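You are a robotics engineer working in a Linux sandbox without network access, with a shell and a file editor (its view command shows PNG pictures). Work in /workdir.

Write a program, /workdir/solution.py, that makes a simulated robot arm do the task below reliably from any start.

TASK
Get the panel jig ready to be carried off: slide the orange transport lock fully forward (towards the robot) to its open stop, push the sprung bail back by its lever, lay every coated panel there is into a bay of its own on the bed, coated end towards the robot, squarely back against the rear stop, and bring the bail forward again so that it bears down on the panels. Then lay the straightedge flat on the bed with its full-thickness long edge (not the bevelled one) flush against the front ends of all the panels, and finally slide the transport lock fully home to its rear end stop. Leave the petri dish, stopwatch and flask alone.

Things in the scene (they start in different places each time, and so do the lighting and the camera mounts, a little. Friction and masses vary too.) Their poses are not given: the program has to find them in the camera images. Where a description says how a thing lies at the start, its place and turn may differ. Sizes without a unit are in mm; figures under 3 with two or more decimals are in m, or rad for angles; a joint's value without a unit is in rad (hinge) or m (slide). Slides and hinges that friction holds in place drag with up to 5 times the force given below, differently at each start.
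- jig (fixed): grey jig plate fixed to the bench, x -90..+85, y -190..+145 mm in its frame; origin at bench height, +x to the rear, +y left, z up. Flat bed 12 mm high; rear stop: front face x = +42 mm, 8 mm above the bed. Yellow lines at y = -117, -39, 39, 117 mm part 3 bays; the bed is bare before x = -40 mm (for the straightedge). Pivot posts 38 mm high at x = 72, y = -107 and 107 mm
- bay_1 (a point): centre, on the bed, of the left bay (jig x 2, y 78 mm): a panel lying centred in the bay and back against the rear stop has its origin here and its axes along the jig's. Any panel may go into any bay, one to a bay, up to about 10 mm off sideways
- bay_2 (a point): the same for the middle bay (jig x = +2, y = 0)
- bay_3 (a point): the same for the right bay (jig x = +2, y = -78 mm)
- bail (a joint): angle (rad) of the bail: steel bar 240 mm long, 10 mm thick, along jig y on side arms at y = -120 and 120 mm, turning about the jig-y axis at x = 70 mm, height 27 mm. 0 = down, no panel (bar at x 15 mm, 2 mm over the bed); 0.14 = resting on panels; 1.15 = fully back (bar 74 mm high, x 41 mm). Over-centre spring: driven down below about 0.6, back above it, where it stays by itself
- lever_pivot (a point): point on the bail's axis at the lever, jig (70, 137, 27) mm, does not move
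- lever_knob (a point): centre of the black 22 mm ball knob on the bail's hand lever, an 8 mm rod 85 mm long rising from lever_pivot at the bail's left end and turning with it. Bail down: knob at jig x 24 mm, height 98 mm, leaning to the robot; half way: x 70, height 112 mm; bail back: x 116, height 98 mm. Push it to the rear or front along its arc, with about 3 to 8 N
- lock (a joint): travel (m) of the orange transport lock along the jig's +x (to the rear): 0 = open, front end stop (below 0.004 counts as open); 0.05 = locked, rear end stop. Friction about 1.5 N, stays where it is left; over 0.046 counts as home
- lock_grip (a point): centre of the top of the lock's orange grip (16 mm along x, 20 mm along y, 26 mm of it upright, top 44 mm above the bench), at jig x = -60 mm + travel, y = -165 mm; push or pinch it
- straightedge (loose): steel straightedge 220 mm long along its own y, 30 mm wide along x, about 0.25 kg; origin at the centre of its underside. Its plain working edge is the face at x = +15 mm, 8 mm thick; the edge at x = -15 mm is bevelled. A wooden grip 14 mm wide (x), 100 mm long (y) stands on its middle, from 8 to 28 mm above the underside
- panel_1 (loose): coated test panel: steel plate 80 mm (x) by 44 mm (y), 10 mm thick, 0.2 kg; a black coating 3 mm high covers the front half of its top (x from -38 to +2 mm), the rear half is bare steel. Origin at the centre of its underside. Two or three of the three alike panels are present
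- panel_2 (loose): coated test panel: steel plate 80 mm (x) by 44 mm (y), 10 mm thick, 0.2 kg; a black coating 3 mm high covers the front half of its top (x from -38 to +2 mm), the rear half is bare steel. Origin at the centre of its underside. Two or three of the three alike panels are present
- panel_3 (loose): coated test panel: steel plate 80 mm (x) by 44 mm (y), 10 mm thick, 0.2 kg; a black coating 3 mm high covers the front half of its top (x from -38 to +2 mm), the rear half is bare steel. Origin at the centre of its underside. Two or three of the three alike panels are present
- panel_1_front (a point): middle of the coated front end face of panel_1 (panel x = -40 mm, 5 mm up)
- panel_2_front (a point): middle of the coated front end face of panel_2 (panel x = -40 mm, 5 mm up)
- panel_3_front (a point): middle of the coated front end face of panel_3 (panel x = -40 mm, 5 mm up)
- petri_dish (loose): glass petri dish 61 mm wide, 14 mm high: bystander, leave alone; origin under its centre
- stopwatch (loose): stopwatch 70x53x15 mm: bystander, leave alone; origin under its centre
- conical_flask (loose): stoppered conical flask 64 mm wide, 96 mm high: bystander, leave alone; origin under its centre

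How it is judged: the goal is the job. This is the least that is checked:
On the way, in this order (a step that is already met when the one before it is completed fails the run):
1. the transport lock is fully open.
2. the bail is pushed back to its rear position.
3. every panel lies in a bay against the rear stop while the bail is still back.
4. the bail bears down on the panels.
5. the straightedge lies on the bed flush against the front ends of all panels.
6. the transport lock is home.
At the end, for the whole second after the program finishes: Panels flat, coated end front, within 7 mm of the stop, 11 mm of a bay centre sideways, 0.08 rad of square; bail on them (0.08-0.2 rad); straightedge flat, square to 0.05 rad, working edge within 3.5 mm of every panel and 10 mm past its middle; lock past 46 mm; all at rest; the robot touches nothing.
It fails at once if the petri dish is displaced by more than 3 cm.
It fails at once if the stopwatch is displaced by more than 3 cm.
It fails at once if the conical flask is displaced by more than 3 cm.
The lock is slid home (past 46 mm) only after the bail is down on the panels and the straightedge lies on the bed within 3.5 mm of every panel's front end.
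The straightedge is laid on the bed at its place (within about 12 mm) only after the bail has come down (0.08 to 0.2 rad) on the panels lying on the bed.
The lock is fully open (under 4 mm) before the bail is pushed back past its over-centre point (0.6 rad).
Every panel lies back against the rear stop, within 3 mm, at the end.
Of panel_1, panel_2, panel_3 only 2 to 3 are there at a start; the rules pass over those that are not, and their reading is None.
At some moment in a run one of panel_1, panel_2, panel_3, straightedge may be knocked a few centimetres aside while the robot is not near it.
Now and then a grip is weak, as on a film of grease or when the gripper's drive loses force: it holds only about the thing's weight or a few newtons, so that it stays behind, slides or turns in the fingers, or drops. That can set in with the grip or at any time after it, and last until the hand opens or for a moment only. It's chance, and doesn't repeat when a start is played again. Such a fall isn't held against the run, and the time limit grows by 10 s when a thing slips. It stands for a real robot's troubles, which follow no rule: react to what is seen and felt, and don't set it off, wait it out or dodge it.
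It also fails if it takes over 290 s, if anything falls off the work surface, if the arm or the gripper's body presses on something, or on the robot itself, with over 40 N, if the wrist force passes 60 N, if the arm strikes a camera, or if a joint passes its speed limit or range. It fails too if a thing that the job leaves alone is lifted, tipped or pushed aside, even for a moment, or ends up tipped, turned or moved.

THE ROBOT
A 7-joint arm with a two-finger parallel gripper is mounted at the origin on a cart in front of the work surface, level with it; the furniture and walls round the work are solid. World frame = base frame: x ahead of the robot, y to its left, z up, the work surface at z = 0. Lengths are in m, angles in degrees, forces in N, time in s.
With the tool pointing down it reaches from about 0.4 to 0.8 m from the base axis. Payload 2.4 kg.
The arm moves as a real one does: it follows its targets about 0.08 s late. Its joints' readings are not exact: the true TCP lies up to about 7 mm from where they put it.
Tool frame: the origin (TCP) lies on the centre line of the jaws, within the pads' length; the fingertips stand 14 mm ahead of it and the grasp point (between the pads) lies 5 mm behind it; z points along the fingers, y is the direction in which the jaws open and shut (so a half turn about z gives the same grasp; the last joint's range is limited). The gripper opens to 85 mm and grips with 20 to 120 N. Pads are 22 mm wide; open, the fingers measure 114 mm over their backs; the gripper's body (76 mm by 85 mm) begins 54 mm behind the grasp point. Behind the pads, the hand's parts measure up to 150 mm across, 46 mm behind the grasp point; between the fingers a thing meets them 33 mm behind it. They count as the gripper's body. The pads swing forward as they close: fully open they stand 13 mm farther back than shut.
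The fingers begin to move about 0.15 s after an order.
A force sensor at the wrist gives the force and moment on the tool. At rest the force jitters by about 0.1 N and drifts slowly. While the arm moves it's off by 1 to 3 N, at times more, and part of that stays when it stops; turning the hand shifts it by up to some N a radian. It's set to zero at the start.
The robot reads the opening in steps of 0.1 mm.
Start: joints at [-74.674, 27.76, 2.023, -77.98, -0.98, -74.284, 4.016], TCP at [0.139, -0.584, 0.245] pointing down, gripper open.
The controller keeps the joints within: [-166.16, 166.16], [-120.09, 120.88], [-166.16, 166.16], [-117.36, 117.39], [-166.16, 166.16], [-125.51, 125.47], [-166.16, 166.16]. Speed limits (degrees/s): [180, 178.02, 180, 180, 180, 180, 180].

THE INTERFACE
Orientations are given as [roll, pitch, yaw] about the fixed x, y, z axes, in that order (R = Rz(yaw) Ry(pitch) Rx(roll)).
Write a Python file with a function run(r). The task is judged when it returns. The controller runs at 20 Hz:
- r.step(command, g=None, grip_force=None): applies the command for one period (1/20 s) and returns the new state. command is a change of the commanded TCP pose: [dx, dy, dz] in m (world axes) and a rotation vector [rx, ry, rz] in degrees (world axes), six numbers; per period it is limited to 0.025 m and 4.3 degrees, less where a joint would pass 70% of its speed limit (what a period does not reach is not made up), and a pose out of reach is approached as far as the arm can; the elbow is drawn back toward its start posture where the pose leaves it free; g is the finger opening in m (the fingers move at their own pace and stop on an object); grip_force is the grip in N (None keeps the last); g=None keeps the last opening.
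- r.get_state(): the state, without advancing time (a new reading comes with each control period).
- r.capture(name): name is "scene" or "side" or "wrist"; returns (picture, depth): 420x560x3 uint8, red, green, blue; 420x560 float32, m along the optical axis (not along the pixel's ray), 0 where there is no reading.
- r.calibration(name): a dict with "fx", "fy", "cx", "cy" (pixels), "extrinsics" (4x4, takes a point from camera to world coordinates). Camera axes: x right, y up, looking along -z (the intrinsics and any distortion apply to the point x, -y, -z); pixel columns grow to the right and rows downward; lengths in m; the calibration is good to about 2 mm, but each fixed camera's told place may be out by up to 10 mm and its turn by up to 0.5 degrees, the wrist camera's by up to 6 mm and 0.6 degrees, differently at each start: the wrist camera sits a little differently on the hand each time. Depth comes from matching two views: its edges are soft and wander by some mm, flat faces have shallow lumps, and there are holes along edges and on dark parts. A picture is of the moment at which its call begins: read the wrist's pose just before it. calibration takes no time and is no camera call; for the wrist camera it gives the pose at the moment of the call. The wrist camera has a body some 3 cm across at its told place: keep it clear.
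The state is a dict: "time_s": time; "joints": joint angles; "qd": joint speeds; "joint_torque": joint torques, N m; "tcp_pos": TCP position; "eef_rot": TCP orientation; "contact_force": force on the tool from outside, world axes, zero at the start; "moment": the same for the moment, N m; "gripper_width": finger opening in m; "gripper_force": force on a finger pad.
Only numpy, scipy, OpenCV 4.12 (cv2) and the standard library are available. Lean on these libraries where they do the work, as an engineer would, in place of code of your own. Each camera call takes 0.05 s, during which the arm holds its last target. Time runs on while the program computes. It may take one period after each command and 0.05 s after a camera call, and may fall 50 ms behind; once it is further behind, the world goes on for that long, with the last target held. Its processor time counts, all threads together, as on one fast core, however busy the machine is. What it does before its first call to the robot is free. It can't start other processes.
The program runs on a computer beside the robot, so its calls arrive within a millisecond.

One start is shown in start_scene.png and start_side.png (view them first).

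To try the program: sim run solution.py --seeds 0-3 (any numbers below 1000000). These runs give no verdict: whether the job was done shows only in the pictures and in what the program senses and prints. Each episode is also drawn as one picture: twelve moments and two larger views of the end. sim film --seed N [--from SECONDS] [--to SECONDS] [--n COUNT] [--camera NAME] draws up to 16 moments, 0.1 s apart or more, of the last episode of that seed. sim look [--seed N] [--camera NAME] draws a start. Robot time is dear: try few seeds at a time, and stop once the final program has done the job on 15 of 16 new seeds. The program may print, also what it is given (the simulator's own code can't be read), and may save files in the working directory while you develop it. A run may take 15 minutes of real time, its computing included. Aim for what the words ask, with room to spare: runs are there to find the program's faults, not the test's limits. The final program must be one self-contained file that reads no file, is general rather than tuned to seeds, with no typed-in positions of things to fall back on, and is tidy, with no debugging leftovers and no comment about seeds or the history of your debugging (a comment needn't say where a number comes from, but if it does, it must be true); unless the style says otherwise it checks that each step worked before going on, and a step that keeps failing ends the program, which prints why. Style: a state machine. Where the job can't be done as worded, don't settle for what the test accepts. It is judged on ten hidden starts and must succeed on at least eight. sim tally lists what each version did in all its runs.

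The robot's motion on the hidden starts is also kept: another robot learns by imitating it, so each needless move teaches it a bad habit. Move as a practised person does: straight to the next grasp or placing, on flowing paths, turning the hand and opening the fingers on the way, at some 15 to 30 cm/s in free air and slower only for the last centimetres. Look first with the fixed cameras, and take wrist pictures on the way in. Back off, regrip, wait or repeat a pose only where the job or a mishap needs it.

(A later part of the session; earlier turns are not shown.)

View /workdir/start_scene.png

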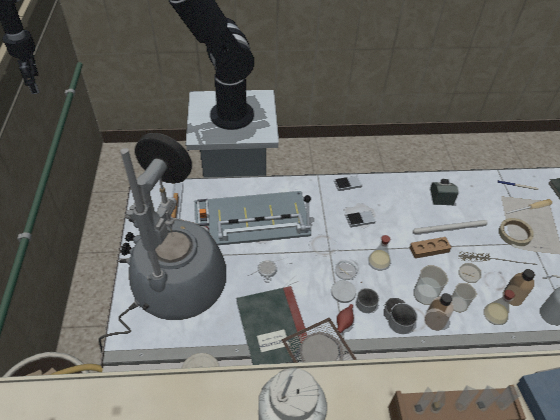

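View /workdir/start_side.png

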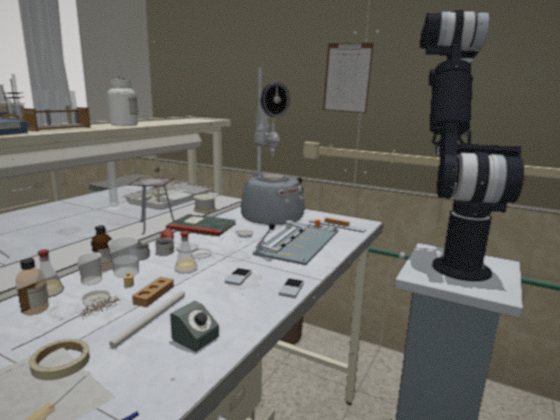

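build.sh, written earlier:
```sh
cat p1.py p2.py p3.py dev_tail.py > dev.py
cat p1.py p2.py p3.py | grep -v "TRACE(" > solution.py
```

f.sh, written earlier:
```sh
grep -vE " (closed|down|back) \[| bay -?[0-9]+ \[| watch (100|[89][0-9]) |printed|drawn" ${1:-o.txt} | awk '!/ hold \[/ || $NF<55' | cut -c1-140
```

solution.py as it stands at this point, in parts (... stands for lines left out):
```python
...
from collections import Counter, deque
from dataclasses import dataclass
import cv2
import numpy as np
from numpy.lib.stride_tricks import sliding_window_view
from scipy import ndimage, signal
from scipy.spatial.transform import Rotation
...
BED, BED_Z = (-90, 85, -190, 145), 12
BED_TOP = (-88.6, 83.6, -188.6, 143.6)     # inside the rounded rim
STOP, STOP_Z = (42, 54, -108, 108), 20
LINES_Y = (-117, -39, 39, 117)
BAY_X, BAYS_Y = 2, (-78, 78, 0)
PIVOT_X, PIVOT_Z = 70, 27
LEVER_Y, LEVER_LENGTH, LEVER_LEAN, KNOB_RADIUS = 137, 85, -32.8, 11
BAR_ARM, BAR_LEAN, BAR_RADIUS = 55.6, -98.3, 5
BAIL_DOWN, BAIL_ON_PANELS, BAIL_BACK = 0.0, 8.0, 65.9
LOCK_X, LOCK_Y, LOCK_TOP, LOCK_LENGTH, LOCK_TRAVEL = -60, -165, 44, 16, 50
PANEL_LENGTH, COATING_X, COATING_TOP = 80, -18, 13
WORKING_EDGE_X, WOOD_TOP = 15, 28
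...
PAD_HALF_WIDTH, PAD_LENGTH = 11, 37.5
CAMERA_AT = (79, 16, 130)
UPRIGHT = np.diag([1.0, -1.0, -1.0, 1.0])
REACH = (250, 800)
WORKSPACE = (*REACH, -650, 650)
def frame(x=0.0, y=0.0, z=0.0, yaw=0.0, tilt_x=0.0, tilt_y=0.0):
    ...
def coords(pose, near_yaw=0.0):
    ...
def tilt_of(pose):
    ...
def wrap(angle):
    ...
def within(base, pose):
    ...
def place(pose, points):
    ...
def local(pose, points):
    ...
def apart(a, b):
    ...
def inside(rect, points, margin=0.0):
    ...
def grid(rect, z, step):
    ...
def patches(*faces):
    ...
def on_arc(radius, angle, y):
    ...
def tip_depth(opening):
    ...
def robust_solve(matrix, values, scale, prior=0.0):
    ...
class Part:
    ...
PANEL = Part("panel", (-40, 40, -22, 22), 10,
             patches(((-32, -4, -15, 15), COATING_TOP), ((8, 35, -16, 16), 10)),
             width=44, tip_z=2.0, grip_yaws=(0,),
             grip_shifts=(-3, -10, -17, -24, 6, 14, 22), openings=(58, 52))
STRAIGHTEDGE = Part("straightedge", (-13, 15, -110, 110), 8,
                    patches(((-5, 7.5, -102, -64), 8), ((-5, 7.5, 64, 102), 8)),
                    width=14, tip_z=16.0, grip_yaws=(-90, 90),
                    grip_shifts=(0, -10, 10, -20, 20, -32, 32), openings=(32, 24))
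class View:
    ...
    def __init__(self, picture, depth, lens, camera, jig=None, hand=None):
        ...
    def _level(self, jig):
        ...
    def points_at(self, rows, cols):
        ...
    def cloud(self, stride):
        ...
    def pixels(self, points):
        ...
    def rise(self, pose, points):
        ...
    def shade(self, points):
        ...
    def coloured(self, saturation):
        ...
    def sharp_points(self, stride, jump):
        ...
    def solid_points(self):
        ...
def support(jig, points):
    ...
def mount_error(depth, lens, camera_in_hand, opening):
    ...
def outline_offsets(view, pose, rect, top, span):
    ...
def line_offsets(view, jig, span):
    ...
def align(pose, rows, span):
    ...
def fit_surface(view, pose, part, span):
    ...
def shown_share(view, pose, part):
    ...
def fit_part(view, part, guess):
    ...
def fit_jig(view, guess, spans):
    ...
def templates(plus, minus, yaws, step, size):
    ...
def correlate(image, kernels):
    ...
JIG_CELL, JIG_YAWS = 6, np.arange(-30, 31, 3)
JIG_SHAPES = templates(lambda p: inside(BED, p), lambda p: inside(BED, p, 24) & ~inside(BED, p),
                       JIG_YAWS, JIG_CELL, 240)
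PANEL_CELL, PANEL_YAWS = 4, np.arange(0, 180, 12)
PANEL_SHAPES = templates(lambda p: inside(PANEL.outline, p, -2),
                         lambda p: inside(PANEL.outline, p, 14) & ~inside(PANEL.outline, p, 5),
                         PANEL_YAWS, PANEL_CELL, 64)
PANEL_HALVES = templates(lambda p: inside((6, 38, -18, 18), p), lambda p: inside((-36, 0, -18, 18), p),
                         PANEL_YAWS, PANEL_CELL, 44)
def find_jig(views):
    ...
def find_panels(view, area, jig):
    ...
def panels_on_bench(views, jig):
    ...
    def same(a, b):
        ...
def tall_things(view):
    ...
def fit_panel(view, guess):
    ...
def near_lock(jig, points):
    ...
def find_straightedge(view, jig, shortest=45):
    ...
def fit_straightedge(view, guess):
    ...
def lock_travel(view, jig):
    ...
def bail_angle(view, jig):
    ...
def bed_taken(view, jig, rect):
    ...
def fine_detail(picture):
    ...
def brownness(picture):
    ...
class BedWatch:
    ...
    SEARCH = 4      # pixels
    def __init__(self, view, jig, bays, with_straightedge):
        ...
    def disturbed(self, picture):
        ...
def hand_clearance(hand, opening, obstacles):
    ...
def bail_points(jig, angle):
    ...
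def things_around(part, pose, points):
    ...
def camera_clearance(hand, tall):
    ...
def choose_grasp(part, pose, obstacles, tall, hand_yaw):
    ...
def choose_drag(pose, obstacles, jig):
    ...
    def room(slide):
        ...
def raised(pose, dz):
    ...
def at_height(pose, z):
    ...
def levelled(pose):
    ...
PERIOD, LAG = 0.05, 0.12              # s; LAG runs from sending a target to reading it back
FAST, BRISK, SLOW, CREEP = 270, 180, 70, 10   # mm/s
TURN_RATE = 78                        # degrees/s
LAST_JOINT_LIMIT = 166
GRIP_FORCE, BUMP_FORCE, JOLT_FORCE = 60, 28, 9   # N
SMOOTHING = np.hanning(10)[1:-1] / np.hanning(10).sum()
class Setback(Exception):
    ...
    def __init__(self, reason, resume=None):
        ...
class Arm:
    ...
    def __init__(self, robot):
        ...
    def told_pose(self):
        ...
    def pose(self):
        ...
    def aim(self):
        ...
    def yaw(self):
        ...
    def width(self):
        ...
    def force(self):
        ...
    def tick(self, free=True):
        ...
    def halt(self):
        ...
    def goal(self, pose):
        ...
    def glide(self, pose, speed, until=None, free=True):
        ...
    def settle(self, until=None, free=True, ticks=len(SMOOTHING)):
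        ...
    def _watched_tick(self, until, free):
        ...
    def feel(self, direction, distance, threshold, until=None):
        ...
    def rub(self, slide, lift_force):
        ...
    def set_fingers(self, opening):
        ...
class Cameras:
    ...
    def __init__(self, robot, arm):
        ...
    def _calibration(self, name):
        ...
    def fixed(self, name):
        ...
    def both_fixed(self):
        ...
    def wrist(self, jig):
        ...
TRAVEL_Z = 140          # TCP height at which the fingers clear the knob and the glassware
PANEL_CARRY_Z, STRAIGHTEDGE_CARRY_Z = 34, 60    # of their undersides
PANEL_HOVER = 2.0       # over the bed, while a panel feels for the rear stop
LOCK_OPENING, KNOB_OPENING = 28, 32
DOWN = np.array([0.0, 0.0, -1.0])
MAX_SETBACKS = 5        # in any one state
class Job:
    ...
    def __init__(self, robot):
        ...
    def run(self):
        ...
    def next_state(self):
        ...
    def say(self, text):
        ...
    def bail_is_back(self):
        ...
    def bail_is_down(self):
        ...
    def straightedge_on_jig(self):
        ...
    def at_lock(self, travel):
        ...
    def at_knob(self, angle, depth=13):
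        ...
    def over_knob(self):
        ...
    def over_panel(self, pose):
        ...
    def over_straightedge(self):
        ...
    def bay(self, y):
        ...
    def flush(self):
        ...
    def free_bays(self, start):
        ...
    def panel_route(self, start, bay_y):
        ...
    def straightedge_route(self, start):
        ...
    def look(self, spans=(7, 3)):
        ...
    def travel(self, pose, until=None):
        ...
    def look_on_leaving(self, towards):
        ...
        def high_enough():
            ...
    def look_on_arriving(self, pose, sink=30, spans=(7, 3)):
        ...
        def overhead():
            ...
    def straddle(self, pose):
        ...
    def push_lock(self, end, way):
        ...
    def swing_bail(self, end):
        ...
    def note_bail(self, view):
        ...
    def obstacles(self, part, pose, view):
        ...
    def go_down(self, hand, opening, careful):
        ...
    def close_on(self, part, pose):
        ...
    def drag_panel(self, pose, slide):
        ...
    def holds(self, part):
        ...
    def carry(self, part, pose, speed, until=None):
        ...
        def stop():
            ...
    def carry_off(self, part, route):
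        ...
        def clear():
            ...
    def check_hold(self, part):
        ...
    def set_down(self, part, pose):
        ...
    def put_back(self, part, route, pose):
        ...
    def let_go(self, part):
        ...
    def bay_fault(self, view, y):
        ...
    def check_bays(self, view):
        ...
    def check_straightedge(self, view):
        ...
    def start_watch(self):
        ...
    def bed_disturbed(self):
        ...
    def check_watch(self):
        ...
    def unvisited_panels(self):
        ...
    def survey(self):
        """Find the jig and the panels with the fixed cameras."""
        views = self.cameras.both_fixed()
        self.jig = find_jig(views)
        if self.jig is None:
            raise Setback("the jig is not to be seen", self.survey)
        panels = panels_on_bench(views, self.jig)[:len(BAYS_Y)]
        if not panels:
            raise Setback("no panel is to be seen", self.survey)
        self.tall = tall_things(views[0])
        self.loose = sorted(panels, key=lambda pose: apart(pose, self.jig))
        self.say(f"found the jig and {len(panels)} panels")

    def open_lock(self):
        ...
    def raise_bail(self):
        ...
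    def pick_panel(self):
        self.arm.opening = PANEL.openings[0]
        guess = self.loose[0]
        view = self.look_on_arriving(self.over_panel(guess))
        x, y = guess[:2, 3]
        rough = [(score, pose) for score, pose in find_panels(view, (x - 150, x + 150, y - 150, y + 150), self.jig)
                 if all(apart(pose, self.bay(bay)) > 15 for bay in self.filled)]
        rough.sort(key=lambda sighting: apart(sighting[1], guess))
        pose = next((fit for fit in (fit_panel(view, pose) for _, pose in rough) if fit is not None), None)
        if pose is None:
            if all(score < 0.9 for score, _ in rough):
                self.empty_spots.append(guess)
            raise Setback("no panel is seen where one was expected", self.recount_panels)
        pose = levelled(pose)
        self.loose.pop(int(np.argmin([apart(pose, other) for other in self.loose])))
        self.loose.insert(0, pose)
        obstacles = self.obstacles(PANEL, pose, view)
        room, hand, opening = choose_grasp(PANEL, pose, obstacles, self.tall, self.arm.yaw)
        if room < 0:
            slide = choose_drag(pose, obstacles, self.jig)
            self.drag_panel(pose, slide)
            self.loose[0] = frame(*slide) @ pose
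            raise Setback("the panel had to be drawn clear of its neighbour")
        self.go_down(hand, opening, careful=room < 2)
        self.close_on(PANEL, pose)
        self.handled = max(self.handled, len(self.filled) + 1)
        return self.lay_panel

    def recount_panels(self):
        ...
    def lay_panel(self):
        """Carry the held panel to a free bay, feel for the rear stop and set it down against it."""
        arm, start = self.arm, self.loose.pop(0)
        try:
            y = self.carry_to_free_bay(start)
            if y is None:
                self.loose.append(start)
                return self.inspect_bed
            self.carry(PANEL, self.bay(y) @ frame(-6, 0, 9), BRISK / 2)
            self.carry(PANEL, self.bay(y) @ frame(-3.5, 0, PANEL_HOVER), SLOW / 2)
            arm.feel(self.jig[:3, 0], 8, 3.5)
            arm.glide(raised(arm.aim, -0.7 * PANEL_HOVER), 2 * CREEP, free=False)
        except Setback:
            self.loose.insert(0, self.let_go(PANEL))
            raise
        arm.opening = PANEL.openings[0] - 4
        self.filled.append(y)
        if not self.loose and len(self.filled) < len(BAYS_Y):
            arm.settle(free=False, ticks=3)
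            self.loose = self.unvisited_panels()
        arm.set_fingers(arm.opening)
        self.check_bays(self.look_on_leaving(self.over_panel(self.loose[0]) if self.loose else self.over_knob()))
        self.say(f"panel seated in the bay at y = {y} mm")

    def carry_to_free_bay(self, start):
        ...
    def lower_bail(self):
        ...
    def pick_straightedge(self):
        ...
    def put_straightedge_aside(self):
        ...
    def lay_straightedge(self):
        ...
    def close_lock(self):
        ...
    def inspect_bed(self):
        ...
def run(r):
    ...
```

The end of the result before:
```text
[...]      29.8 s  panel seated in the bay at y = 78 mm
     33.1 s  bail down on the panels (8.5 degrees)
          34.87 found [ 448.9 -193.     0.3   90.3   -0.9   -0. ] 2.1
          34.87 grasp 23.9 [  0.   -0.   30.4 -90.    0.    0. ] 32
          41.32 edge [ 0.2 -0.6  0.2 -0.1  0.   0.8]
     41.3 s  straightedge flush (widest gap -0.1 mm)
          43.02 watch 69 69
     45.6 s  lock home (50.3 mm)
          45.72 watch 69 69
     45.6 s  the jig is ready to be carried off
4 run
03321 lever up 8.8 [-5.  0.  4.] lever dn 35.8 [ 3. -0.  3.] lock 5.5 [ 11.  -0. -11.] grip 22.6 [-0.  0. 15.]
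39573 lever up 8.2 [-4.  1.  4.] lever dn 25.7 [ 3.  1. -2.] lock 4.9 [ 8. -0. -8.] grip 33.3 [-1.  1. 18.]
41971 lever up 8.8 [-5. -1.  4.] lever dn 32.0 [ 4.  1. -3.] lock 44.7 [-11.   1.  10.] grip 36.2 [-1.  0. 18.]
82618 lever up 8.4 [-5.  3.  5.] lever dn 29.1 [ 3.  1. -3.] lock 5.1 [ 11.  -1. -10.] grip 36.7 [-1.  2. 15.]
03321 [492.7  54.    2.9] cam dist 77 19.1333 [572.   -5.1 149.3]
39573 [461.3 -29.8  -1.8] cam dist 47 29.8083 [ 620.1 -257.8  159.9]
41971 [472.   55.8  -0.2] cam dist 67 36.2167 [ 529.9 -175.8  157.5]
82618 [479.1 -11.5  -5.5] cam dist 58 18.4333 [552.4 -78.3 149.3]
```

```bash
cd /workdir; awk 'length>110{print FILENAME":"NR": "length}' solution.py; python3 - <<'E'
import ast,re
src=open('solution.py').read();t=ast.parse(src)
names=[n.name for n in ast.walk(t) if isinstance(n,(ast.FunctionDef,ast.ClassDef))]+re.findall(r'\b[A-Z][A-Z_]{2,}\b',src)
print([n for n in set(names) if len(re.findall(r'\b'+n+r'\b',src))<2])
E
sed -n '1,140p' solution.py; sed -n '/^class BedWatch/,/^class Job/p' solution.py
```

```text
solution.py:609: 113
solution.py:1245: 115
solution.py:1297: 113
['TM_CCOEFF_NORMED', 'DIST_HUBER']
"""Make the panel jig ready to be carried off.

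The fixed cameras give the layout, the wrist camera the exact poses on the way in, and
the wrist force the last millimetres. `Job` is the state machine that ties them together.

Lengths are in mm and angles in degrees, except at the calls to the robot. Poses are 4x4
matrices with z measured from the bench. The "hand" frame is the tool frame turned upright:
origin at the TCP, x towards the wrist camera, y along the jaws' travel, z up the hand.
"""
from collections import Counter, deque
from dataclasses import dataclass

import cv2
import numpy as np
from numpy.lib.stride_tricks import sliding_window_view
from scipy import ndimage, signal
from scipy.spatial.transform import Rotation

cv2.setNumThreads(1)

# The jig, in its own frame. Rectangles are (x_min, x_max, y_min, y_max).
BED, BED_Z = (-90, 85, -190, 145), 12
BED_TOP = (-88.6, 83.6, -188.6, 143.6)     # inside the rounded rim
STOP, STOP_Z = (42, 54, -108, 108), 20
LINES_Y = (-117, -39, 39, 117)
BAY_X, BAYS_Y = 2, (-78, 78, 0)
PIVOT_X, PIVOT_Z = 70, 27
LEVER_Y, LEVER_LENGTH, LEVER_LEAN, KNOB_RADIUS = 137, 85, -32.8, 11
BAR_ARM, BAR_LEAN, BAR_RADIUS = 55.6, -98.3, 5
BAIL_DOWN, BAIL_ON_PANELS, BAIL_BACK = 0.0, 8.0, 65.9
LOCK_X, LOCK_Y, LOCK_TOP, LOCK_LENGTH, LOCK_TRAVEL = -60, -165, 44, 16, 50
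PANEL_LENGTH, COATING_X, COATING_TOP = 80, -18, 13
WORKING_EDGE_X, WOOD_TOP = 15, 28

# The hand.
PAD_HALF_WIDTH, PAD_LENGTH = 11, 37.5
CAMERA_AT = (79, 16, 130)
UPRIGHT = np.diag([1.0, -1.0, -1.0, 1.0])
REACH = (250, 800)
WORKSPACE = (*REACH, -650, 650)


# ---------------------------------------------------------------- geometry

def frame(x=0.0, y=0.0, z=0.0, yaw=0.0, tilt_x=0.0, tilt_y=0.0):
    """The pose turned by `yaw` about z and then tilted by a rotation vector."""
    pose = np.eye(4)
    turns = Rotation.from_rotvec([[tilt_x, tilt_y, 0], [0, 0, yaw]], degrees=True).as_matrix()
    pose[:3, :3] = turns[0] @ turns[1]
    pose[:3, 3] = x, y, z
    return pose


def coords(pose, near_yaw=0.0):
    """The arguments of `frame` for a pose, with the yaw nearest to `near_yaw`."""
    x, y, z, w = Rotation.from_matrix(pose[:3, :3]).as_quat()
    yaw = np.degrees(2 * np.arctan2(z, w))
    axis = np.array([-pose[1, 2], pose[0, 2]])
    tilt = axis / max(np.linalg.norm(axis), 1e-9) * tilt_of(pose)
    return np.array([*pose[:3, 3], near_yaw + wrap(yaw - near_yaw), *tilt])


def tilt_of(pose):
    return np.degrees(np.arccos(np.clip(pose[2, 2], -1, 1)))


def wrap(angle):
    return (angle + 180) % 360 - 180


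def within(base, pose):
    """`pose` as seen from the frame `base`."""
    return np.linalg.solve(base, pose)


def place(pose, points):
    return np.asarray(points) @ pose[:3, :3].T + pose[:3, 3]


def local(pose, points):
    return (np.asarray(points) - pose[:3, 3]) @ pose[:3, :3]


def apart(a, b):
    """Horizontal distance between two poses."""
    return np.linalg.norm(a[:2, 3] - b[:2, 3])


def inside(rect, points, margin=0.0):
    x, y = points[..., 0], points[..., 1]
    return ((x > rect[0] - margin) & (x < rect[1] + margin)
            & (y > rect[2] - margin) & (y < rect[3] + margin))


def grid(rect, z, step):
    """Points covering a rectangle at height z, indexed [x, y]."""
    x, y = np.meshgrid(np.arange(rect[0], rect[1] + 1e-6, step),
                       np.arange(rect[2], rect[3] + 1e-6, step), indexing="ij")
    return np.stack([x, y, np.full_like(x, z)], axis=-1)


def patches(*faces):
    return np.vstack([grid(rect, z, 2.5).reshape(-1, 3) for rect, z in faces])


def on_arc(radius, angle, y):
    """Jig-frame point at `radius` from the bail's axis, `angle` rearwards of upright."""
    angle = np.radians(angle)
    return np.array([PIVOT_X + radius * np.sin(angle), y, PIVOT_Z + radius * np.cos(angle)])


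def tip_depth(opening):
    """How far the fingertips stand below the TCP; they swing on an arc as the jaws open."""
    return np.sqrt(57.1 ** 2 - (opening / 2 - 5) ** 2) - 42.7


def robust_solve(matrix, values, scale, prior=0.0):
    """Linear least squares with Cauchy weights; `prior` holds unobserved unknowns at zero."""
    weights = 1 / (1 + (values / (3 * scale)) ** 2)
    damping = np.eye(matrix.shape[1]) * (prior + 1e-6)
    for _ in range(6):
        weighted = matrix.T * weights
        solution = np.linalg.solve(weighted @ matrix + damping, weighted @ values)
        weights = 1 / (1 + ((values - matrix @ solution) / scale) ** 2)
    return solution


@dataclass(frozen=True, eq=False)
class Part:
    """A loose thing: how it looks from above and how it may be gripped."""
    name: str
    outline: tuple        # of the steel's top face
    top: float            # height of that face
    surface: np.ndarray   # points on the upper faces, well clear of their edges
    width: float          # between the pads
    tip_z: float          # height of the fingertips over its underside when gripped
    grip_yaws: tuple
    grip_shifts: tuple    # along the hand's x, best first
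    openings: tuple       # on the way in, best first

class BedWatch:
    """Remembers how the laid things look to the scene camera, to notice when one is knocked."""

    SEARCH = 4      # pixels

    def __init__(self, view, jig, bays, with_straightedge):
        # The dark coatings show how far out the scene camera's told place is.
        shifts = grid((-24, 24, -24, 24), 0, 3).reshape(-1, 1, 3)
        coatings = patches(*[((-34, 2, y - 18, y + 18), BED_Z + COATING_TOP) for y in bays])[::4]
        shift = shifts[np.argmin(view.shade(place(jig, coatings + shifts)).mean(axis=1))]
        regions = [(fine_detail, (-38, 6, y - 27, y + 27), COATING_TOP) for y in bays]
        if with_straightedge:
            regions.append((brownness, (-75, -31, -66, 66), WOOD_TOP))
        self.patches, pad = [], self.SEARCH
        for feature, rect, top in regions:
            rows, cols, _ = view.pixels(place(jig, patches((rect, BED_Z + top)) + shift))
            window = tuple(slice(max(index.min() - pad, 0), index.max() + pad + 1) for index in (rows, cols))
            self.patches.append((feature, window, feature(view.picture[window])[pad:-pad, pad:-pad]))

    def disturbed(self, picture):
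        """Whether any patch no longer matches, or matches better somewhere else."""
        for feature, window, look in self.patches:
            match = cv2.matchTemplate(feature(picture[window]), look, cv2.TM_CCOEFF_NORMED)
            if match[self.SEARCH, self.SEARCH] < max(match.max() - 0.05, 0.45):
                return True
        return False


# ---------------------------------------------------------------- grasp choice

def hand_clearance(hand, opening, obstacles):
    """Room left between obstacle points and the hand coming straight down to this pose."""
    x, y, z = local(hand, obstacles).T
    jaw, tip = opening / 2, -tip_depth(opening)
    # Half length along x, nearest and farthest |y|, lowest z.
    boxes = ((11, jaw, jaw + 8, tip), (11, jaw, jaw + 15, tip + 8), (18, 0, jaw + 22, tip + 37),
             (12, 0, min(jaw + 40, 70), tip + 50), (38, 0, 43, 59), (96, 0, 32, 113))
    gaps = np.min([np.max([abs(x) - length, near - abs(y), abs(y) - far, low - z], axis=0)
                   for length, near, far, low in boxes], axis=0)
    # A few stray depth pixels are not an obstacle.
    return np.partition(gaps, 3)[3] if len(gaps) > 3 else np.inf


def bail_points(jig, angle):
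    """Points on the knob, the lever and the bar, which the fingers may hide from the camera."""
    ball = np.vstack([np.eye(3), -np.eye(3)])
    points = [on_arc(LEVER_LENGTH, LEVER_LEAN + angle, LEVER_Y) + KNOB_RADIUS * ball] * 4
    points += [on_arc(radius, LEVER_LEAN + angle, LEVER_Y) + 4 * ball for radius in range(0, 80, 3)]
    points += [on_arc(BAR_ARM, BAR_LEAN + angle, y) + BAR_RADIUS * ball for y in range(-120, 121, 5)]
    return place(jig, np.vstack(points))


def things_around(part, pose, points):
    """The points near a part that belong neither to it nor to what it lies on."""
    near = local(pose, points)
    own = inside(part.outline, near, 4) & (near[:, 2] < WOOD_TOP + 3)
    return points[~own & (near[:, 2] > 5) & (np.hypot(near[:, 0], near[:, 1]) < 140)]


def camera_clearance(hand, tall):
    """Room for the wrist camera coming down, less a margin for the fixed cameras' error."""
    x, y, z = (tall - place(hand, CAMERA_AT)).T
    gaps = np.hypot(x, y)[z > -40] - 45
    return np.partition(gaps, 3)[3] if len(gaps) > 3 else np.inf


def choose_grasp(part, pose, obstacles, tall, hand_yaw):
    """(room for the hand, its pose, its opening) of the most natural grasp that clears things."""
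    grip_yaw = min(part.grip_yaws, key=lambda yaw: abs(wrap(coords(pose)[3] + yaw - hand_yaw)))
    height = part.tip_z + tip_depth(part.width)
    best, best_merit = None, -np.inf
    for shift in part.grip_shifts:
        hand = pose @ frame(yaw=grip_yaw) @ frame(shift, 0, height)
        for opening in part.openings:
            room = hand_clearance(hand, opening, obstacles)
            merit = min(room, 3) + min(camera_clearance(hand, tall), 0) / 8
            if merit == 3:
                return room, hand, opening
            if merit > best_merit + 0.3:
                best, best_merit = (room, hand, opening), merit
    return best


def choose_drag(pose, obstacles, jig):
    """The short free slide of a hemmed-in panel after which the fingers have most room."""
    def room(slide):
        low = obstacles[local(pose, obstacles)[:, 2] < 16]
        hits = max(np.sum(inside(PANEL.outline, local(frame(*slide * share) @ pose, low))) for share in (0.5, 1))
        moved = frame(*slide) @ pose
        if hits > 10 or support(jig, moved[:3, 3]) != support(jig, pose[:3, 3]):
            return -np.inf
        hand = moved @ frame(PANEL.grip_shifts[0], 0, PANEL.tip_z + tip_depth(PANEL.width))
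        return min(hand_clearance(hand, PANEL.openings[0], obstacles), 5)
    slides = [length * (at_height(pose, 0) @ frame(yaw=yaw))[:3, 0]
              for length in (22, 35) for yaw in (90, -90, 135, -135, 180, 45, -45, 0)]
    return max(slides, key=room)


def raised(pose, dz):
    return frame(z=dz) @ pose


def at_height(pose, z):
    x, y, _, yaw = coords(pose)[:4]
    return frame(x, y, z, yaw)


def levelled(pose):
    """The pose without its tilt, if that is too small to be more than noise."""
    return frame(*coords(pose)[:4]) if tilt_of(pose) < 2.5 else pose


# ---------------------------------------------------------------- motion

PERIOD, LAG = 0.05, 0.12              # s; LAG runs from sending a target to reading it back
FAST, BRISK, SLOW, CREEP = 270, 180, 70, 10   # mm/s
TURN_RATE = 78                        # degrees/s
LAST_JOINT_LIMIT = 166
GRIP_FORCE, BUMP_FORCE, JOLT_FORCE = 60, 28, 9   # N
SMOOTHING = np.hanning(10)[1:-1] / np.hanning(10).sum()


class Setback(Exception):
    """A step did not work; `resume` names the state that puts it right (default: the same)."""

    def __init__(self, reason, resume=None):
        super().__init__(reason)
        self.resume = resume


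class Arm:
    """Moves the hand on rounded paths.

    A lead point runs along straight legs and the hand's target is its moving average, so
    that one leg flows into the next and the goal can be changed on the way.
    """

    def __init__(self, robot):
        self.robot, self.state = robot, robot.get_state()
        self.floor = 0.0                # the bench's height by the joints' readings
        self.opening = self.width
        self.lead = coords(self.told_pose)
        self.sent = self.lead.copy()
        self.trim = np.zeros(6)         # makes up for sag and for what a period did not reach
        self.trail = deque([self.lead.copy()] * len(SMOOTHING), maxlen=len(SMOOTHING))
        self.history = deque([(self.state["time_s"], self.lead.copy())], maxlen=8)

    @property
    def told_pose(self):
        pose = np.eye(4)
        pose[:3, :3] = Rotation.from_euler("xyz", self.state["eef_rot"], degrees=True).as_matrix()
        pose[:3, 3] = np.asarray(self.state["tcp_pos"]) * 1000
        return pose @ UPRIGHT

    @property
    def pose(self):
        return frame(z=-self.floor) @ self.told_pose

    @property
    def aim(self):
        """Where the lead point is."""
        return frame(z=-self.floor) @ frame(*self.lead)

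    @property
    def yaw(self):
        return self.lead[3]

    @property
    def width(self):
        return self.state["gripper_width"] * 1000

    @property
    def force(self):
        return np.asarray(self.state["contact_force"])

    def tick(self, free=True):
        """One control period; `free` means that the hand is not meant to be touching anything."""
        self.trail.append(self.lead.copy())
        target = SMOOTHING @ np.array(self.trail)
        self.history.append((self.robot.get_state()["time_s"], target))
        command = target + self.trim
        turn = Rotation.from_matrix(frame(*command)[:3, :3] @ frame(*self.sent)[:3, :3].T)
        self.state = self.robot.step([*(command - self.sent)[:3] / 1000, *turn.as_rotvec(degrees=True)],
                                     self.opening / 1000, GRIP_FORCE)
        self.sent = command
        if free:
            times, targets = zip(*self.history)
            due = np.array([np.interp(self.state["time_s"] - LAG, times, axis) for axis in zip(*targets)])
            pace = np.linalg.norm(targets[-1] - targets[-2]) / PERIOD
            self.trim += 0.15 / (1 + (pace / 60) ** 2) * (due - coords(self.told_pose, target[3]))

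    def halt(self):
        """Stop where the hand is, which also takes the load off whatever it touches."""
        self.lead[:3] = self.told_pose[:3, 3]
        self.lead[3:] = self.history[-1][1][3:]
        self.trail.extend([self.lead.copy()] * len(SMOOTHING))
        self.tick(free=False)

    def goal(self, pose):
        """Coordinates of a hand pose, with the yaw that keeps the last joint in its range."""
        pose = frame(z=self.floor) @ pose
        nearest = coords(pose, self.yaw)
        if abs(nearest[3] - self.yaw) < 30:
            return nearest
        return coords(pose, np.degrees(np.arctan2(pose[1, 3], pose[0, 3])))

    def glide(self, pose, speed, until=None, free=True):
        """Run the lead point to a pose. Returns True if `until()` came true first."""
        start, end = self.lead.copy(), self.goal(pose)
        leg = end - start
        seconds = max(np.linalg.norm(leg[:3]) / speed, np.linalg.norm(leg[3:]) / TURN_RATE)
        steps, done = int(np.ceil(seconds / PERIOD - 0.2)), 0
        while done < steps:
            # At the end of the last joint's range the elbow has to swing instead, which takes longer.
            straining = abs(leg[3]) > 3 and -np.sign(leg[3]) * self.state["joints"][6] > LAST_JOINT_LIMIT - 22
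            done = min(done + (0.4 if straining else 1), steps)
            self.lead = start + leg * done / steps
            if self._watched_tick(until, free):
                return True
        self.lead = end
        return False

    def settle(self, until=None, free=True, ticks=len(SMOOTHING)):
        """Let the hand catch up with the lead point."""
        return any(self._watched_tick(until, free) for _ in range(ticks))

    def _watched_tick(self, until, free):
        before = np.linalg.norm(self.force)
        self.tick(free)
        load = np.linalg.norm(self.force)
        if load > max(BUMP_FORCE, before) or (free and load - before > JOLT_FORCE):
            self.halt()
            raise Setback("the hand met something in its way")
        return until is not None and until()

    def feel(self, direction, distance, threshold, until=None):
        """Creep along a direction; True once the force against it has grown by `threshold`."""
        recent = deque([-self.force @ direction], maxlen=12)
        steps = int(distance / (CREEP * PERIOD))
        for k in range(steps + len(SMOOTHING) // 2):
            if k < steps:
                self.lead[:3] += direction * CREEP * PERIOD
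            self.tick(free=False)
            recent.append(-self.force @ direction)
            if recent[-1] - np.median(recent) > threshold or np.linalg.norm(self.force) > BUMP_FORCE:
                self.halt()
                return True
            if until is not None and until():
                break
        return False

    def rub(self, slide, lift_force):
        """Slide sideways while keeping the upward force on the hand at `lift_force`."""
        steps = int(np.linalg.norm(slide) / (3 * CREEP * PERIOD))
        for k in range(steps + len(SMOOTHING)):
            if k < steps:
                self.lead[:3] += slide / steps
            self.trim[2] += np.clip(0.012 * (self.force[2] - lift_force), -0.3, 0.3)
            self._watched_tick(None, free=False)

    def set_fingers(self, opening):
        """Move the fingers and wait until they are there or have stopped on something."""
        self.opening = opening
        widths = deque(maxlen=3)
        for k in range(30):
            self.tick(free=False)
            widths.append(self.width)
            if abs(self.width - opening) < 2.5 or (k > 5 and np.ptp(widths) < 0.25):
                return


class Cameras:
    """Takes levelled views; the wrist camera's mount is corrected by the finger pads."""

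    def __init__(self, robot, arm):
        self.robot, self.arm = robot, arm
        lens, camera = self._calibration("wrist")
        mount = within(arm.told_pose, camera)
        error = mount_error(robot.capture("wrist")[1], lens, mount, arm.width)
        self.mount = frame(*-error) @ mount if np.linalg.norm(error) < 12 else mount

    def _calibration(self, name):
        lens = self.robot.calibration(name)
        camera = np.array(lens["extrinsics"], float)
        camera[:3, 3] *= 1000
        return lens, camera

    def fixed(self, name):
        return View(*self.robot.capture(name), *self._calibration(name))

    def both_fixed(self):
        return [self.fixed("scene"), self.fixed("side")]

    def wrist(self, jig):
        arm = self.arm
        arm.state = self.robot.get_state()
        hand = arm.told_pose
        view = View(*self.robot.capture("wrist"), self.robot.calibration("wrist"),
                    hand @ self.mount, jig, hand)
        arm.floor = view.floor
        return view


# ---------------------------------------------------------------- the job

TRAVEL_Z = 140          # TCP height at which the fingers clear the knob and the glassware
PANEL_CARRY_Z, STRAIGHTEDGE_CARRY_Z = 34, 60    # of their undersides
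PANEL_HOVER = 2.0       # over the bed, while a panel feels for the rear stop
LOCK_OPENING, KNOB_OPENING = 28, 32
DOWN = np.array([0.0, 0.0, -1.0])
MAX_SETBACKS = 5        # in any one state


class Job:
```

```bash
cd /workdir; python3 - <<'E'
p1,p2,p3=(open(f'p{i}.py').read() for i in(1,2,3))
a=p2.index('def raised');b=p2.index('# ---------------------------------------------------------------- motion')
blk=p2[a:b];p2=p2[:a]+p2[b:]
p1=p1.replace('def place(pose',blk+'def place(pose')
p1=p1.replace('''REACH = (250, 800)
WORKSPACE''','''
# Where things are looked for: distance from the arm's base, and a rectangle in the world.
REACH = (250, 800)
WORKSPACE''').replace('''PANEL_LENGTH, COATING_X''','''
# The panels and the straightedge, each in its own frame.
PANEL_LENGTH, COATING_X''').replace("# The hand.\n","# The hand, in the hand frame.\n").replace("BAY_X, BAYS_Y = 2, (-78, 78, 0)","BAY_X, BAYS_Y = 2, (-78, 78, 0)             # two panels go into the outer bays").replace("143.6)     # inside","143.6)      # inside")
p2=p2.replace("`resume` names the state that puts it right (default: the same).","`resume` may name the state that puts it right.")
p2=p2.replace('''        low = obstacles[local(pose, obstacles)[:, 2] < 16]
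        hits = max(np.sum(inside(PANEL.outline, local(frame(*slide * share) @ pose, low))) for share in (0.5, 1))
        moved = frame(*slide) @ pose
''','''        low = obstacles[local(pose, obstacles)[:, 2] < 16]
        halfway, moved = frame(*slide / 2) @ pose, frame(*slide) @ pose
        hits = max(np.sum(inside(PANEL.outline, local(at, low))) for at in (halfway, moved))
''').replace("    return max(slides, key=room)\n","    best = max(slides, key=room)\n    return best if room(best) > 0 else None\n").replace("after which the fingers have most room.","that gives the fingers most room, if any does.")
p2=p2.replace('''        lens, camera = self._calibration("wrist")
        mount = within(arm.told_pose, camera)
        error = mount_error(robot.capture("wrist")[1], lens, mount, arm.width)
        self.mount = frame(*-error) @ mount if np.linalg.norm(error) < 12 else mount
''','''        self.mount = None

    def measure_mount(self):
        lens, camera = self._calibration("wrist")
        told = within(self.arm.told_pose, camera)
        error = mount_error(self.robot.capture("wrist")[1], lens, told, self.arm.width)
        self.mount = frame(*-error) @ told
        return np.linalg.norm(error) < 12
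''')
p3=p3.replace('''        """Find the jig and the panels with the fixed cameras."""
''','''        """Measure the wrist camera's mount, and find the jig and the panels with the fixed cameras."""
        if not self.cameras.measure_mount():
            raise Setback("the wrist camera does not see the finger pads", self.survey)
''')
p3=p3.replace('''        if room < 0:
            slide = choose_drag(pose, obstacles, self.jig)
''','''        slide = choose_drag(pose, obstacles, self.jig) if room < 0 else None
        if slide is not None:
''')
p3=p3.replace('''        rough = [(score, pose) for score, pose in find_panels(view, (x - 150, x + 150, y - 150, y + 150), self.jig)
''','''        area = (x - 150, x + 150, y - 150, y + 150)
        rough = [(score, pose) for score, pose in find_panels(view, area, self.jig)
''')
p3=p3.replace('''        self.check_bays(self.look_on_leaving(self.over_panel(self.loose[0]) if self.loose else self.over_knob()))
''','''        onwards = self.over_panel(self.loose[0]) if self.loose else self.over_knob()
        self.check_bays(self.look_on_leaving(onwards))
''')
for i,p in enumerate((p1,p2,p3),1):open(f'p{i}.py','w').write(p)
E
sh build.sh; awk 'length>110' solution.py; cat dev.py inj_tail.py > inj.py; rm d/run_*
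echo "p:222 p:205 s:-250 s:-25" > mode.txt; sim run inj.py --seeds 20-22 > o.txt; sh f.sh
```

```text
seed 20: ran (56.76 s, 0.71 s of it while the program computed)
  peaks (forces smoothed over 0.04 s; joint_speed as a share of its limit): {'wrist_N': 21.5, 'joint_speed': 0.51}
    KEY 89993
      0.0 s  found the jig and 2 panels
      6.0 s  lock open (0.7 mm)
      9.6 s  bail back (65.5 degrees)
          12.63 found [514.5 250.5   0.3 126.3  -0.   -0.1] [11.1  2.2  0.3  6.3 -0.1  0.1]
          12.63 grasp 51.0 [-3.  -0.  13.8  0.   0.   0. ] 58
          14.38 hold [-0.6  0.5 -0.6 -0.7 -0.  -0. ] 42.5 47.1
       INJECT p [-19.3 212.3  48.3]
     15.4 s  lay_panel: the panel slipped out of the fingers
          16.18 found [456.4 143.6   9.   79.4 -12.2   0.8] [49.2 26.4 -3.  21.3 -5.8 10.8]
          16.18 grasp 17.4 [-3.  -0.  13.8  0.  -0.  -0. ] 58
       INJECT p [-17.3 143.8  45.7]
     18.7 s  lay_panel: the panel slipped out of the fingers
          19.53 found [451.6  87.2  12.2  61.5   0.1  -0.2] [34.1 38.3  0.2 20.1 -0.1 -0.2]
          19.53 grasp 1.7 [-24.   -0.   13.8   0.    0.    0. ] 52
     25.4 s  panel seated in the bay at y = 78 mm
          26.78 found [465.4 385.7   0.3 -26.1   0.2  -0.1] [-13.   -1.7   0.3  -2.1   0.2  -0. ]
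          26.78 grasp 73.0 [-3.   0.  13.8  0.  -0.   0. ] 58
     32.7 s  panel seated in the bay at y = -78 mm
     36.0 s  bail down on the panels (8.5 degrees)
          37.72 found [ 457.5 -256.4    0.2   88.1   -0.    -0. ] 1.3
          37.72 grasp 18.9 [  0.   -0.   30.4 -90.    0.    0. ] 32
       INJECT s [   8.5 -239.6   70.6]
     40.1 s  lay_straightedge: the straightedge slipped out of the fingers
          40.77 found [ 441.9 -233.7    0.3   78.9   -0.7    0. ] 66.2
          40.77 grasp 6.7 [  0.   -0.   30.4 -90.    0.    0. ] 32
       INJECT s [-63.1 -19.4  82.6]
     44.7 s  lay_straightedge: the straightedge slipped out of the fingers
          45.37 found [411.2 -10.6  12.1  -3.4   0.   -0.6] 7.1
          45.37 grasp 31.1 [ -0.    0.   30.4 -90.   -0.    0. ] 32
          50.72 edge [ 0.3  0.1  0.1 -0.   0.1  0.1]
     50.7 s  straightedge flush (widest gap -0.2 mm)
     55.1 s  lock home (50.7 mm)
     55.1 s  the jig is ready to be carried off
seed 21: ran (56.1 s, 1.05 s of it while the program computed)
  peaks (forces smoothed over 0.04 s; joint_speed as a share of its limit): {'wrist_N': 20.17, 'joint_speed': 0.51}
    KEY 73746
      0.0 s  found the jig and 2 panels
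      5.8 s  lock open (0.6 mm)
      9.4 s  bail back (65.5 degrees)
          12.71 found [378.4 339.    0.3 139.7  -0.1   0.1] [ 9.1  0.4  0.3 -4.3  0.1  0. ]
          12.71 grasp 45.6 [-3.  -0.  13.8  0.   0.  -0. ] 58
       INJECT p [-97.7 220.6  48.1]
     15.6 s  lay_panel: the panel slipped out of the fingers
          16.46 found [422.5 154.2   8.1  77.  -10.7   0.7] [47.6 37.9 -3.9 19.7 -5.2  9.4]
          16.46 grasp 41.6 [-3.   0.  13.8  0.   0.   0. ] 58
       INJECT p [-74.1 152.7  45.4]
     19.0 s  lay_panel: the panel slipped out of the fingers
          19.81 found [432.3  94.4  12.2  57.    0.2   0.4] [27.3 52.8  0.2 19.1  0.4  0.2]
          19.81 grasp 28.4 [-3.   0.  13.8  0.   0.   0. ] 58
     24.7 s  panel seated in the bay at y = 78 mm
          26.06 found [516.8 390.    0.3 -85.2   0.1   0.3] [-8.9 -8.3  0.3 -1.2 -0.3  0.1]
          26.06 grasp 37.2 [-3.  -0.  13.8  0.  -0.  -0. ] 58
     32.1 s  panel seated in the bay at y = -78 mm
     35.3 s  bail down on the panels (8.5 degrees)
          37.07 found [ 459.  -256.2    0.3   83.5    0.6   -0.1] 1.9
          37.07 grasp 18.7 [  0.   -0.   30.4 -90.    0.    0. ] 32
       INJECT s [ -12.2 -239.6   70.3]
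     39.5 s  lay_straightedge: the straightedge slipped out of the fingers
          40.12 found [ 448.8 -232.3    0.2   76.4   -0.5    0.1] 67.9
          40.12 grasp 5.5 [  0.   -0.   30.4 -90.    0.    0. ] 32
       INJECT s [-62.8 -20.2  82. ]
     44.1 s  lay_straightedge: the straightedge slipped out of the fingers
          44.77 found [434.6 -11.3  12.2  -3.7   0.1   0.2] 7.1
          44.77 grasp 31.3 [  0.    0.   30.4 -90.   -0.    0. ] 32
          50.02 edge [ 0.2 -0.2  0.2  0.1  0.  -0.6]
     50.0 s  straightedge flush (widest gap -0.1 mm)
     54.2 s  lock home (50.5 mm)
     54.2 s  the jig is ready to be carried off
seed 22: ran (70.05 s, 0.45 s of it while the program computed)
  peaks (forces smoothed over 0.04 s; joint_speed as a share of its limit): {'wrist_N': 23.6, 'joint_speed': 0.51}
    KEY 58035
      0.0 s  found the jig and 3 panels
      5.7 s  lock open (0.7 mm)
      9.3 s  bail back (65.5 degrees)
          10.79 found [443.4 212.1   0.3  11.5   0.4   0.2] [ 9.4 -1.9  0.3 11.5  0.4  0.2]
          10.79 grasp 42.3 [-3.  -0.  13.8  0.  -0.   0. ] 58
       INJECT p [-25.1 219.3  47.4]
     13.3 s  lay_panel: the panel slipped out of the fingers
          14.19 found [428.3 132.6   0.2  -4.2   0.2  -0.1] [  7.3  79.9 -11.8  -9.3   0.2  -0.1]
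          14.19 grasp -3.2 [-3.   0.  13.8  0.  -0.   0. ] 58
          14.19 drag [ 2.6 34.9  0. ]
     17.7 s  pick_panel: the panel had to be drawn clear of its neighbour
          18.39 found [430.8 167.    0.3  -3.7  -0.4   0.3] [ 0.  -0.5  0.1  0.5 -0.4  0.3]
          18.39 grasp 15.6 [-3.   0.  13.8  0.  -0.   0. ] 58
       INJECT p [-20.9 200.7  42.4]
     20.8 s  lay_panel: the panel slipped out of the fingers
          21.69 found [431.2 134.1   0.2  -2.    0.1   0. ] [ -2.8  88.9 -11.8   0.8   0.1   0. ]
          21.69 grasp -3.0 [-3.   0.  13.8  0.  -0.   0. ] 52
          21.69 drag [ 0.8 22.   0. ]
     25.0 s  pick_panel: the panel had to be drawn clear of its neighbour
          25.79 found [431.7 157.3   0.2  -2.6  -0.    0.3] [-0.3  1.2 -0.  -0.6 -0.   0.3]
          25.79 grasp 6.5 [-3.   0.  13.8  0.  -0.   0. ] 58
     31.1 s  panel seated in the bay at y = -78 mm
          32.69 found [531.5 265.7   0.2 103.8   0.5  -0.3] [-1.3 -9.4  0.2  7.8 -0.3 -0.5]
          32.69 grasp 55.1 [-3.  -0.  13.8  0.   0.   0. ] 58
     38.3 s  panel seated in the bay at y = 0 mm
          40.24 found [541.1 433.    0.3  68.2   0.3   0.1] [ 3.8 -2.   0.3 -3.8  0.2 -0.2]
          40.24 grasp 10.5 [-3.  -0.  13.8  0.   0.   0. ] 58
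     46.0 s  panel seated in the bay at y = 78 mm
     49.3 s  bail down on the panels (8.5 degrees)
          51.04 found [ 437.8 -282.     0.2   91.6   -0.5   -0.1] 1.2
          51.04 grasp 21.5 [  0.   -0.   30.4 -90.    0.    0. ] 32
       INJECT s [   2.3 -242.7   70. ]
     53.4 s  lay_straightedge: the straightedge slipped out of the fingers
          54.09 found [ 424.9 -261.2    0.5   82.2   -0.5    0.2] 67.2
          54.09 grasp 9.7 [  0.   -0.   30.4 -90.    0.    0. ] 32
       INJECT s [-60.6 -21.6  82.3]
     58.0 s  lay_straightedge: the straightedge slipped out of the fingers
          58.69 found [390.2 -34.2  12.1  -1.6  -0.   -0.3] 7.8
          58.69 grasp 3.7 [  0.    0.   30.4 -90.   -0.    0. ] 32
          63.99 edge [ 0.3 -0.6  0.1 -0.   0.  -0.2]
     63.9 s  straightedge flush (widest gap -0.3 mm)
     68.4 s  lock home (49.9 mm)
     68.4 s  the jig is ready to be carried off
3 run
```

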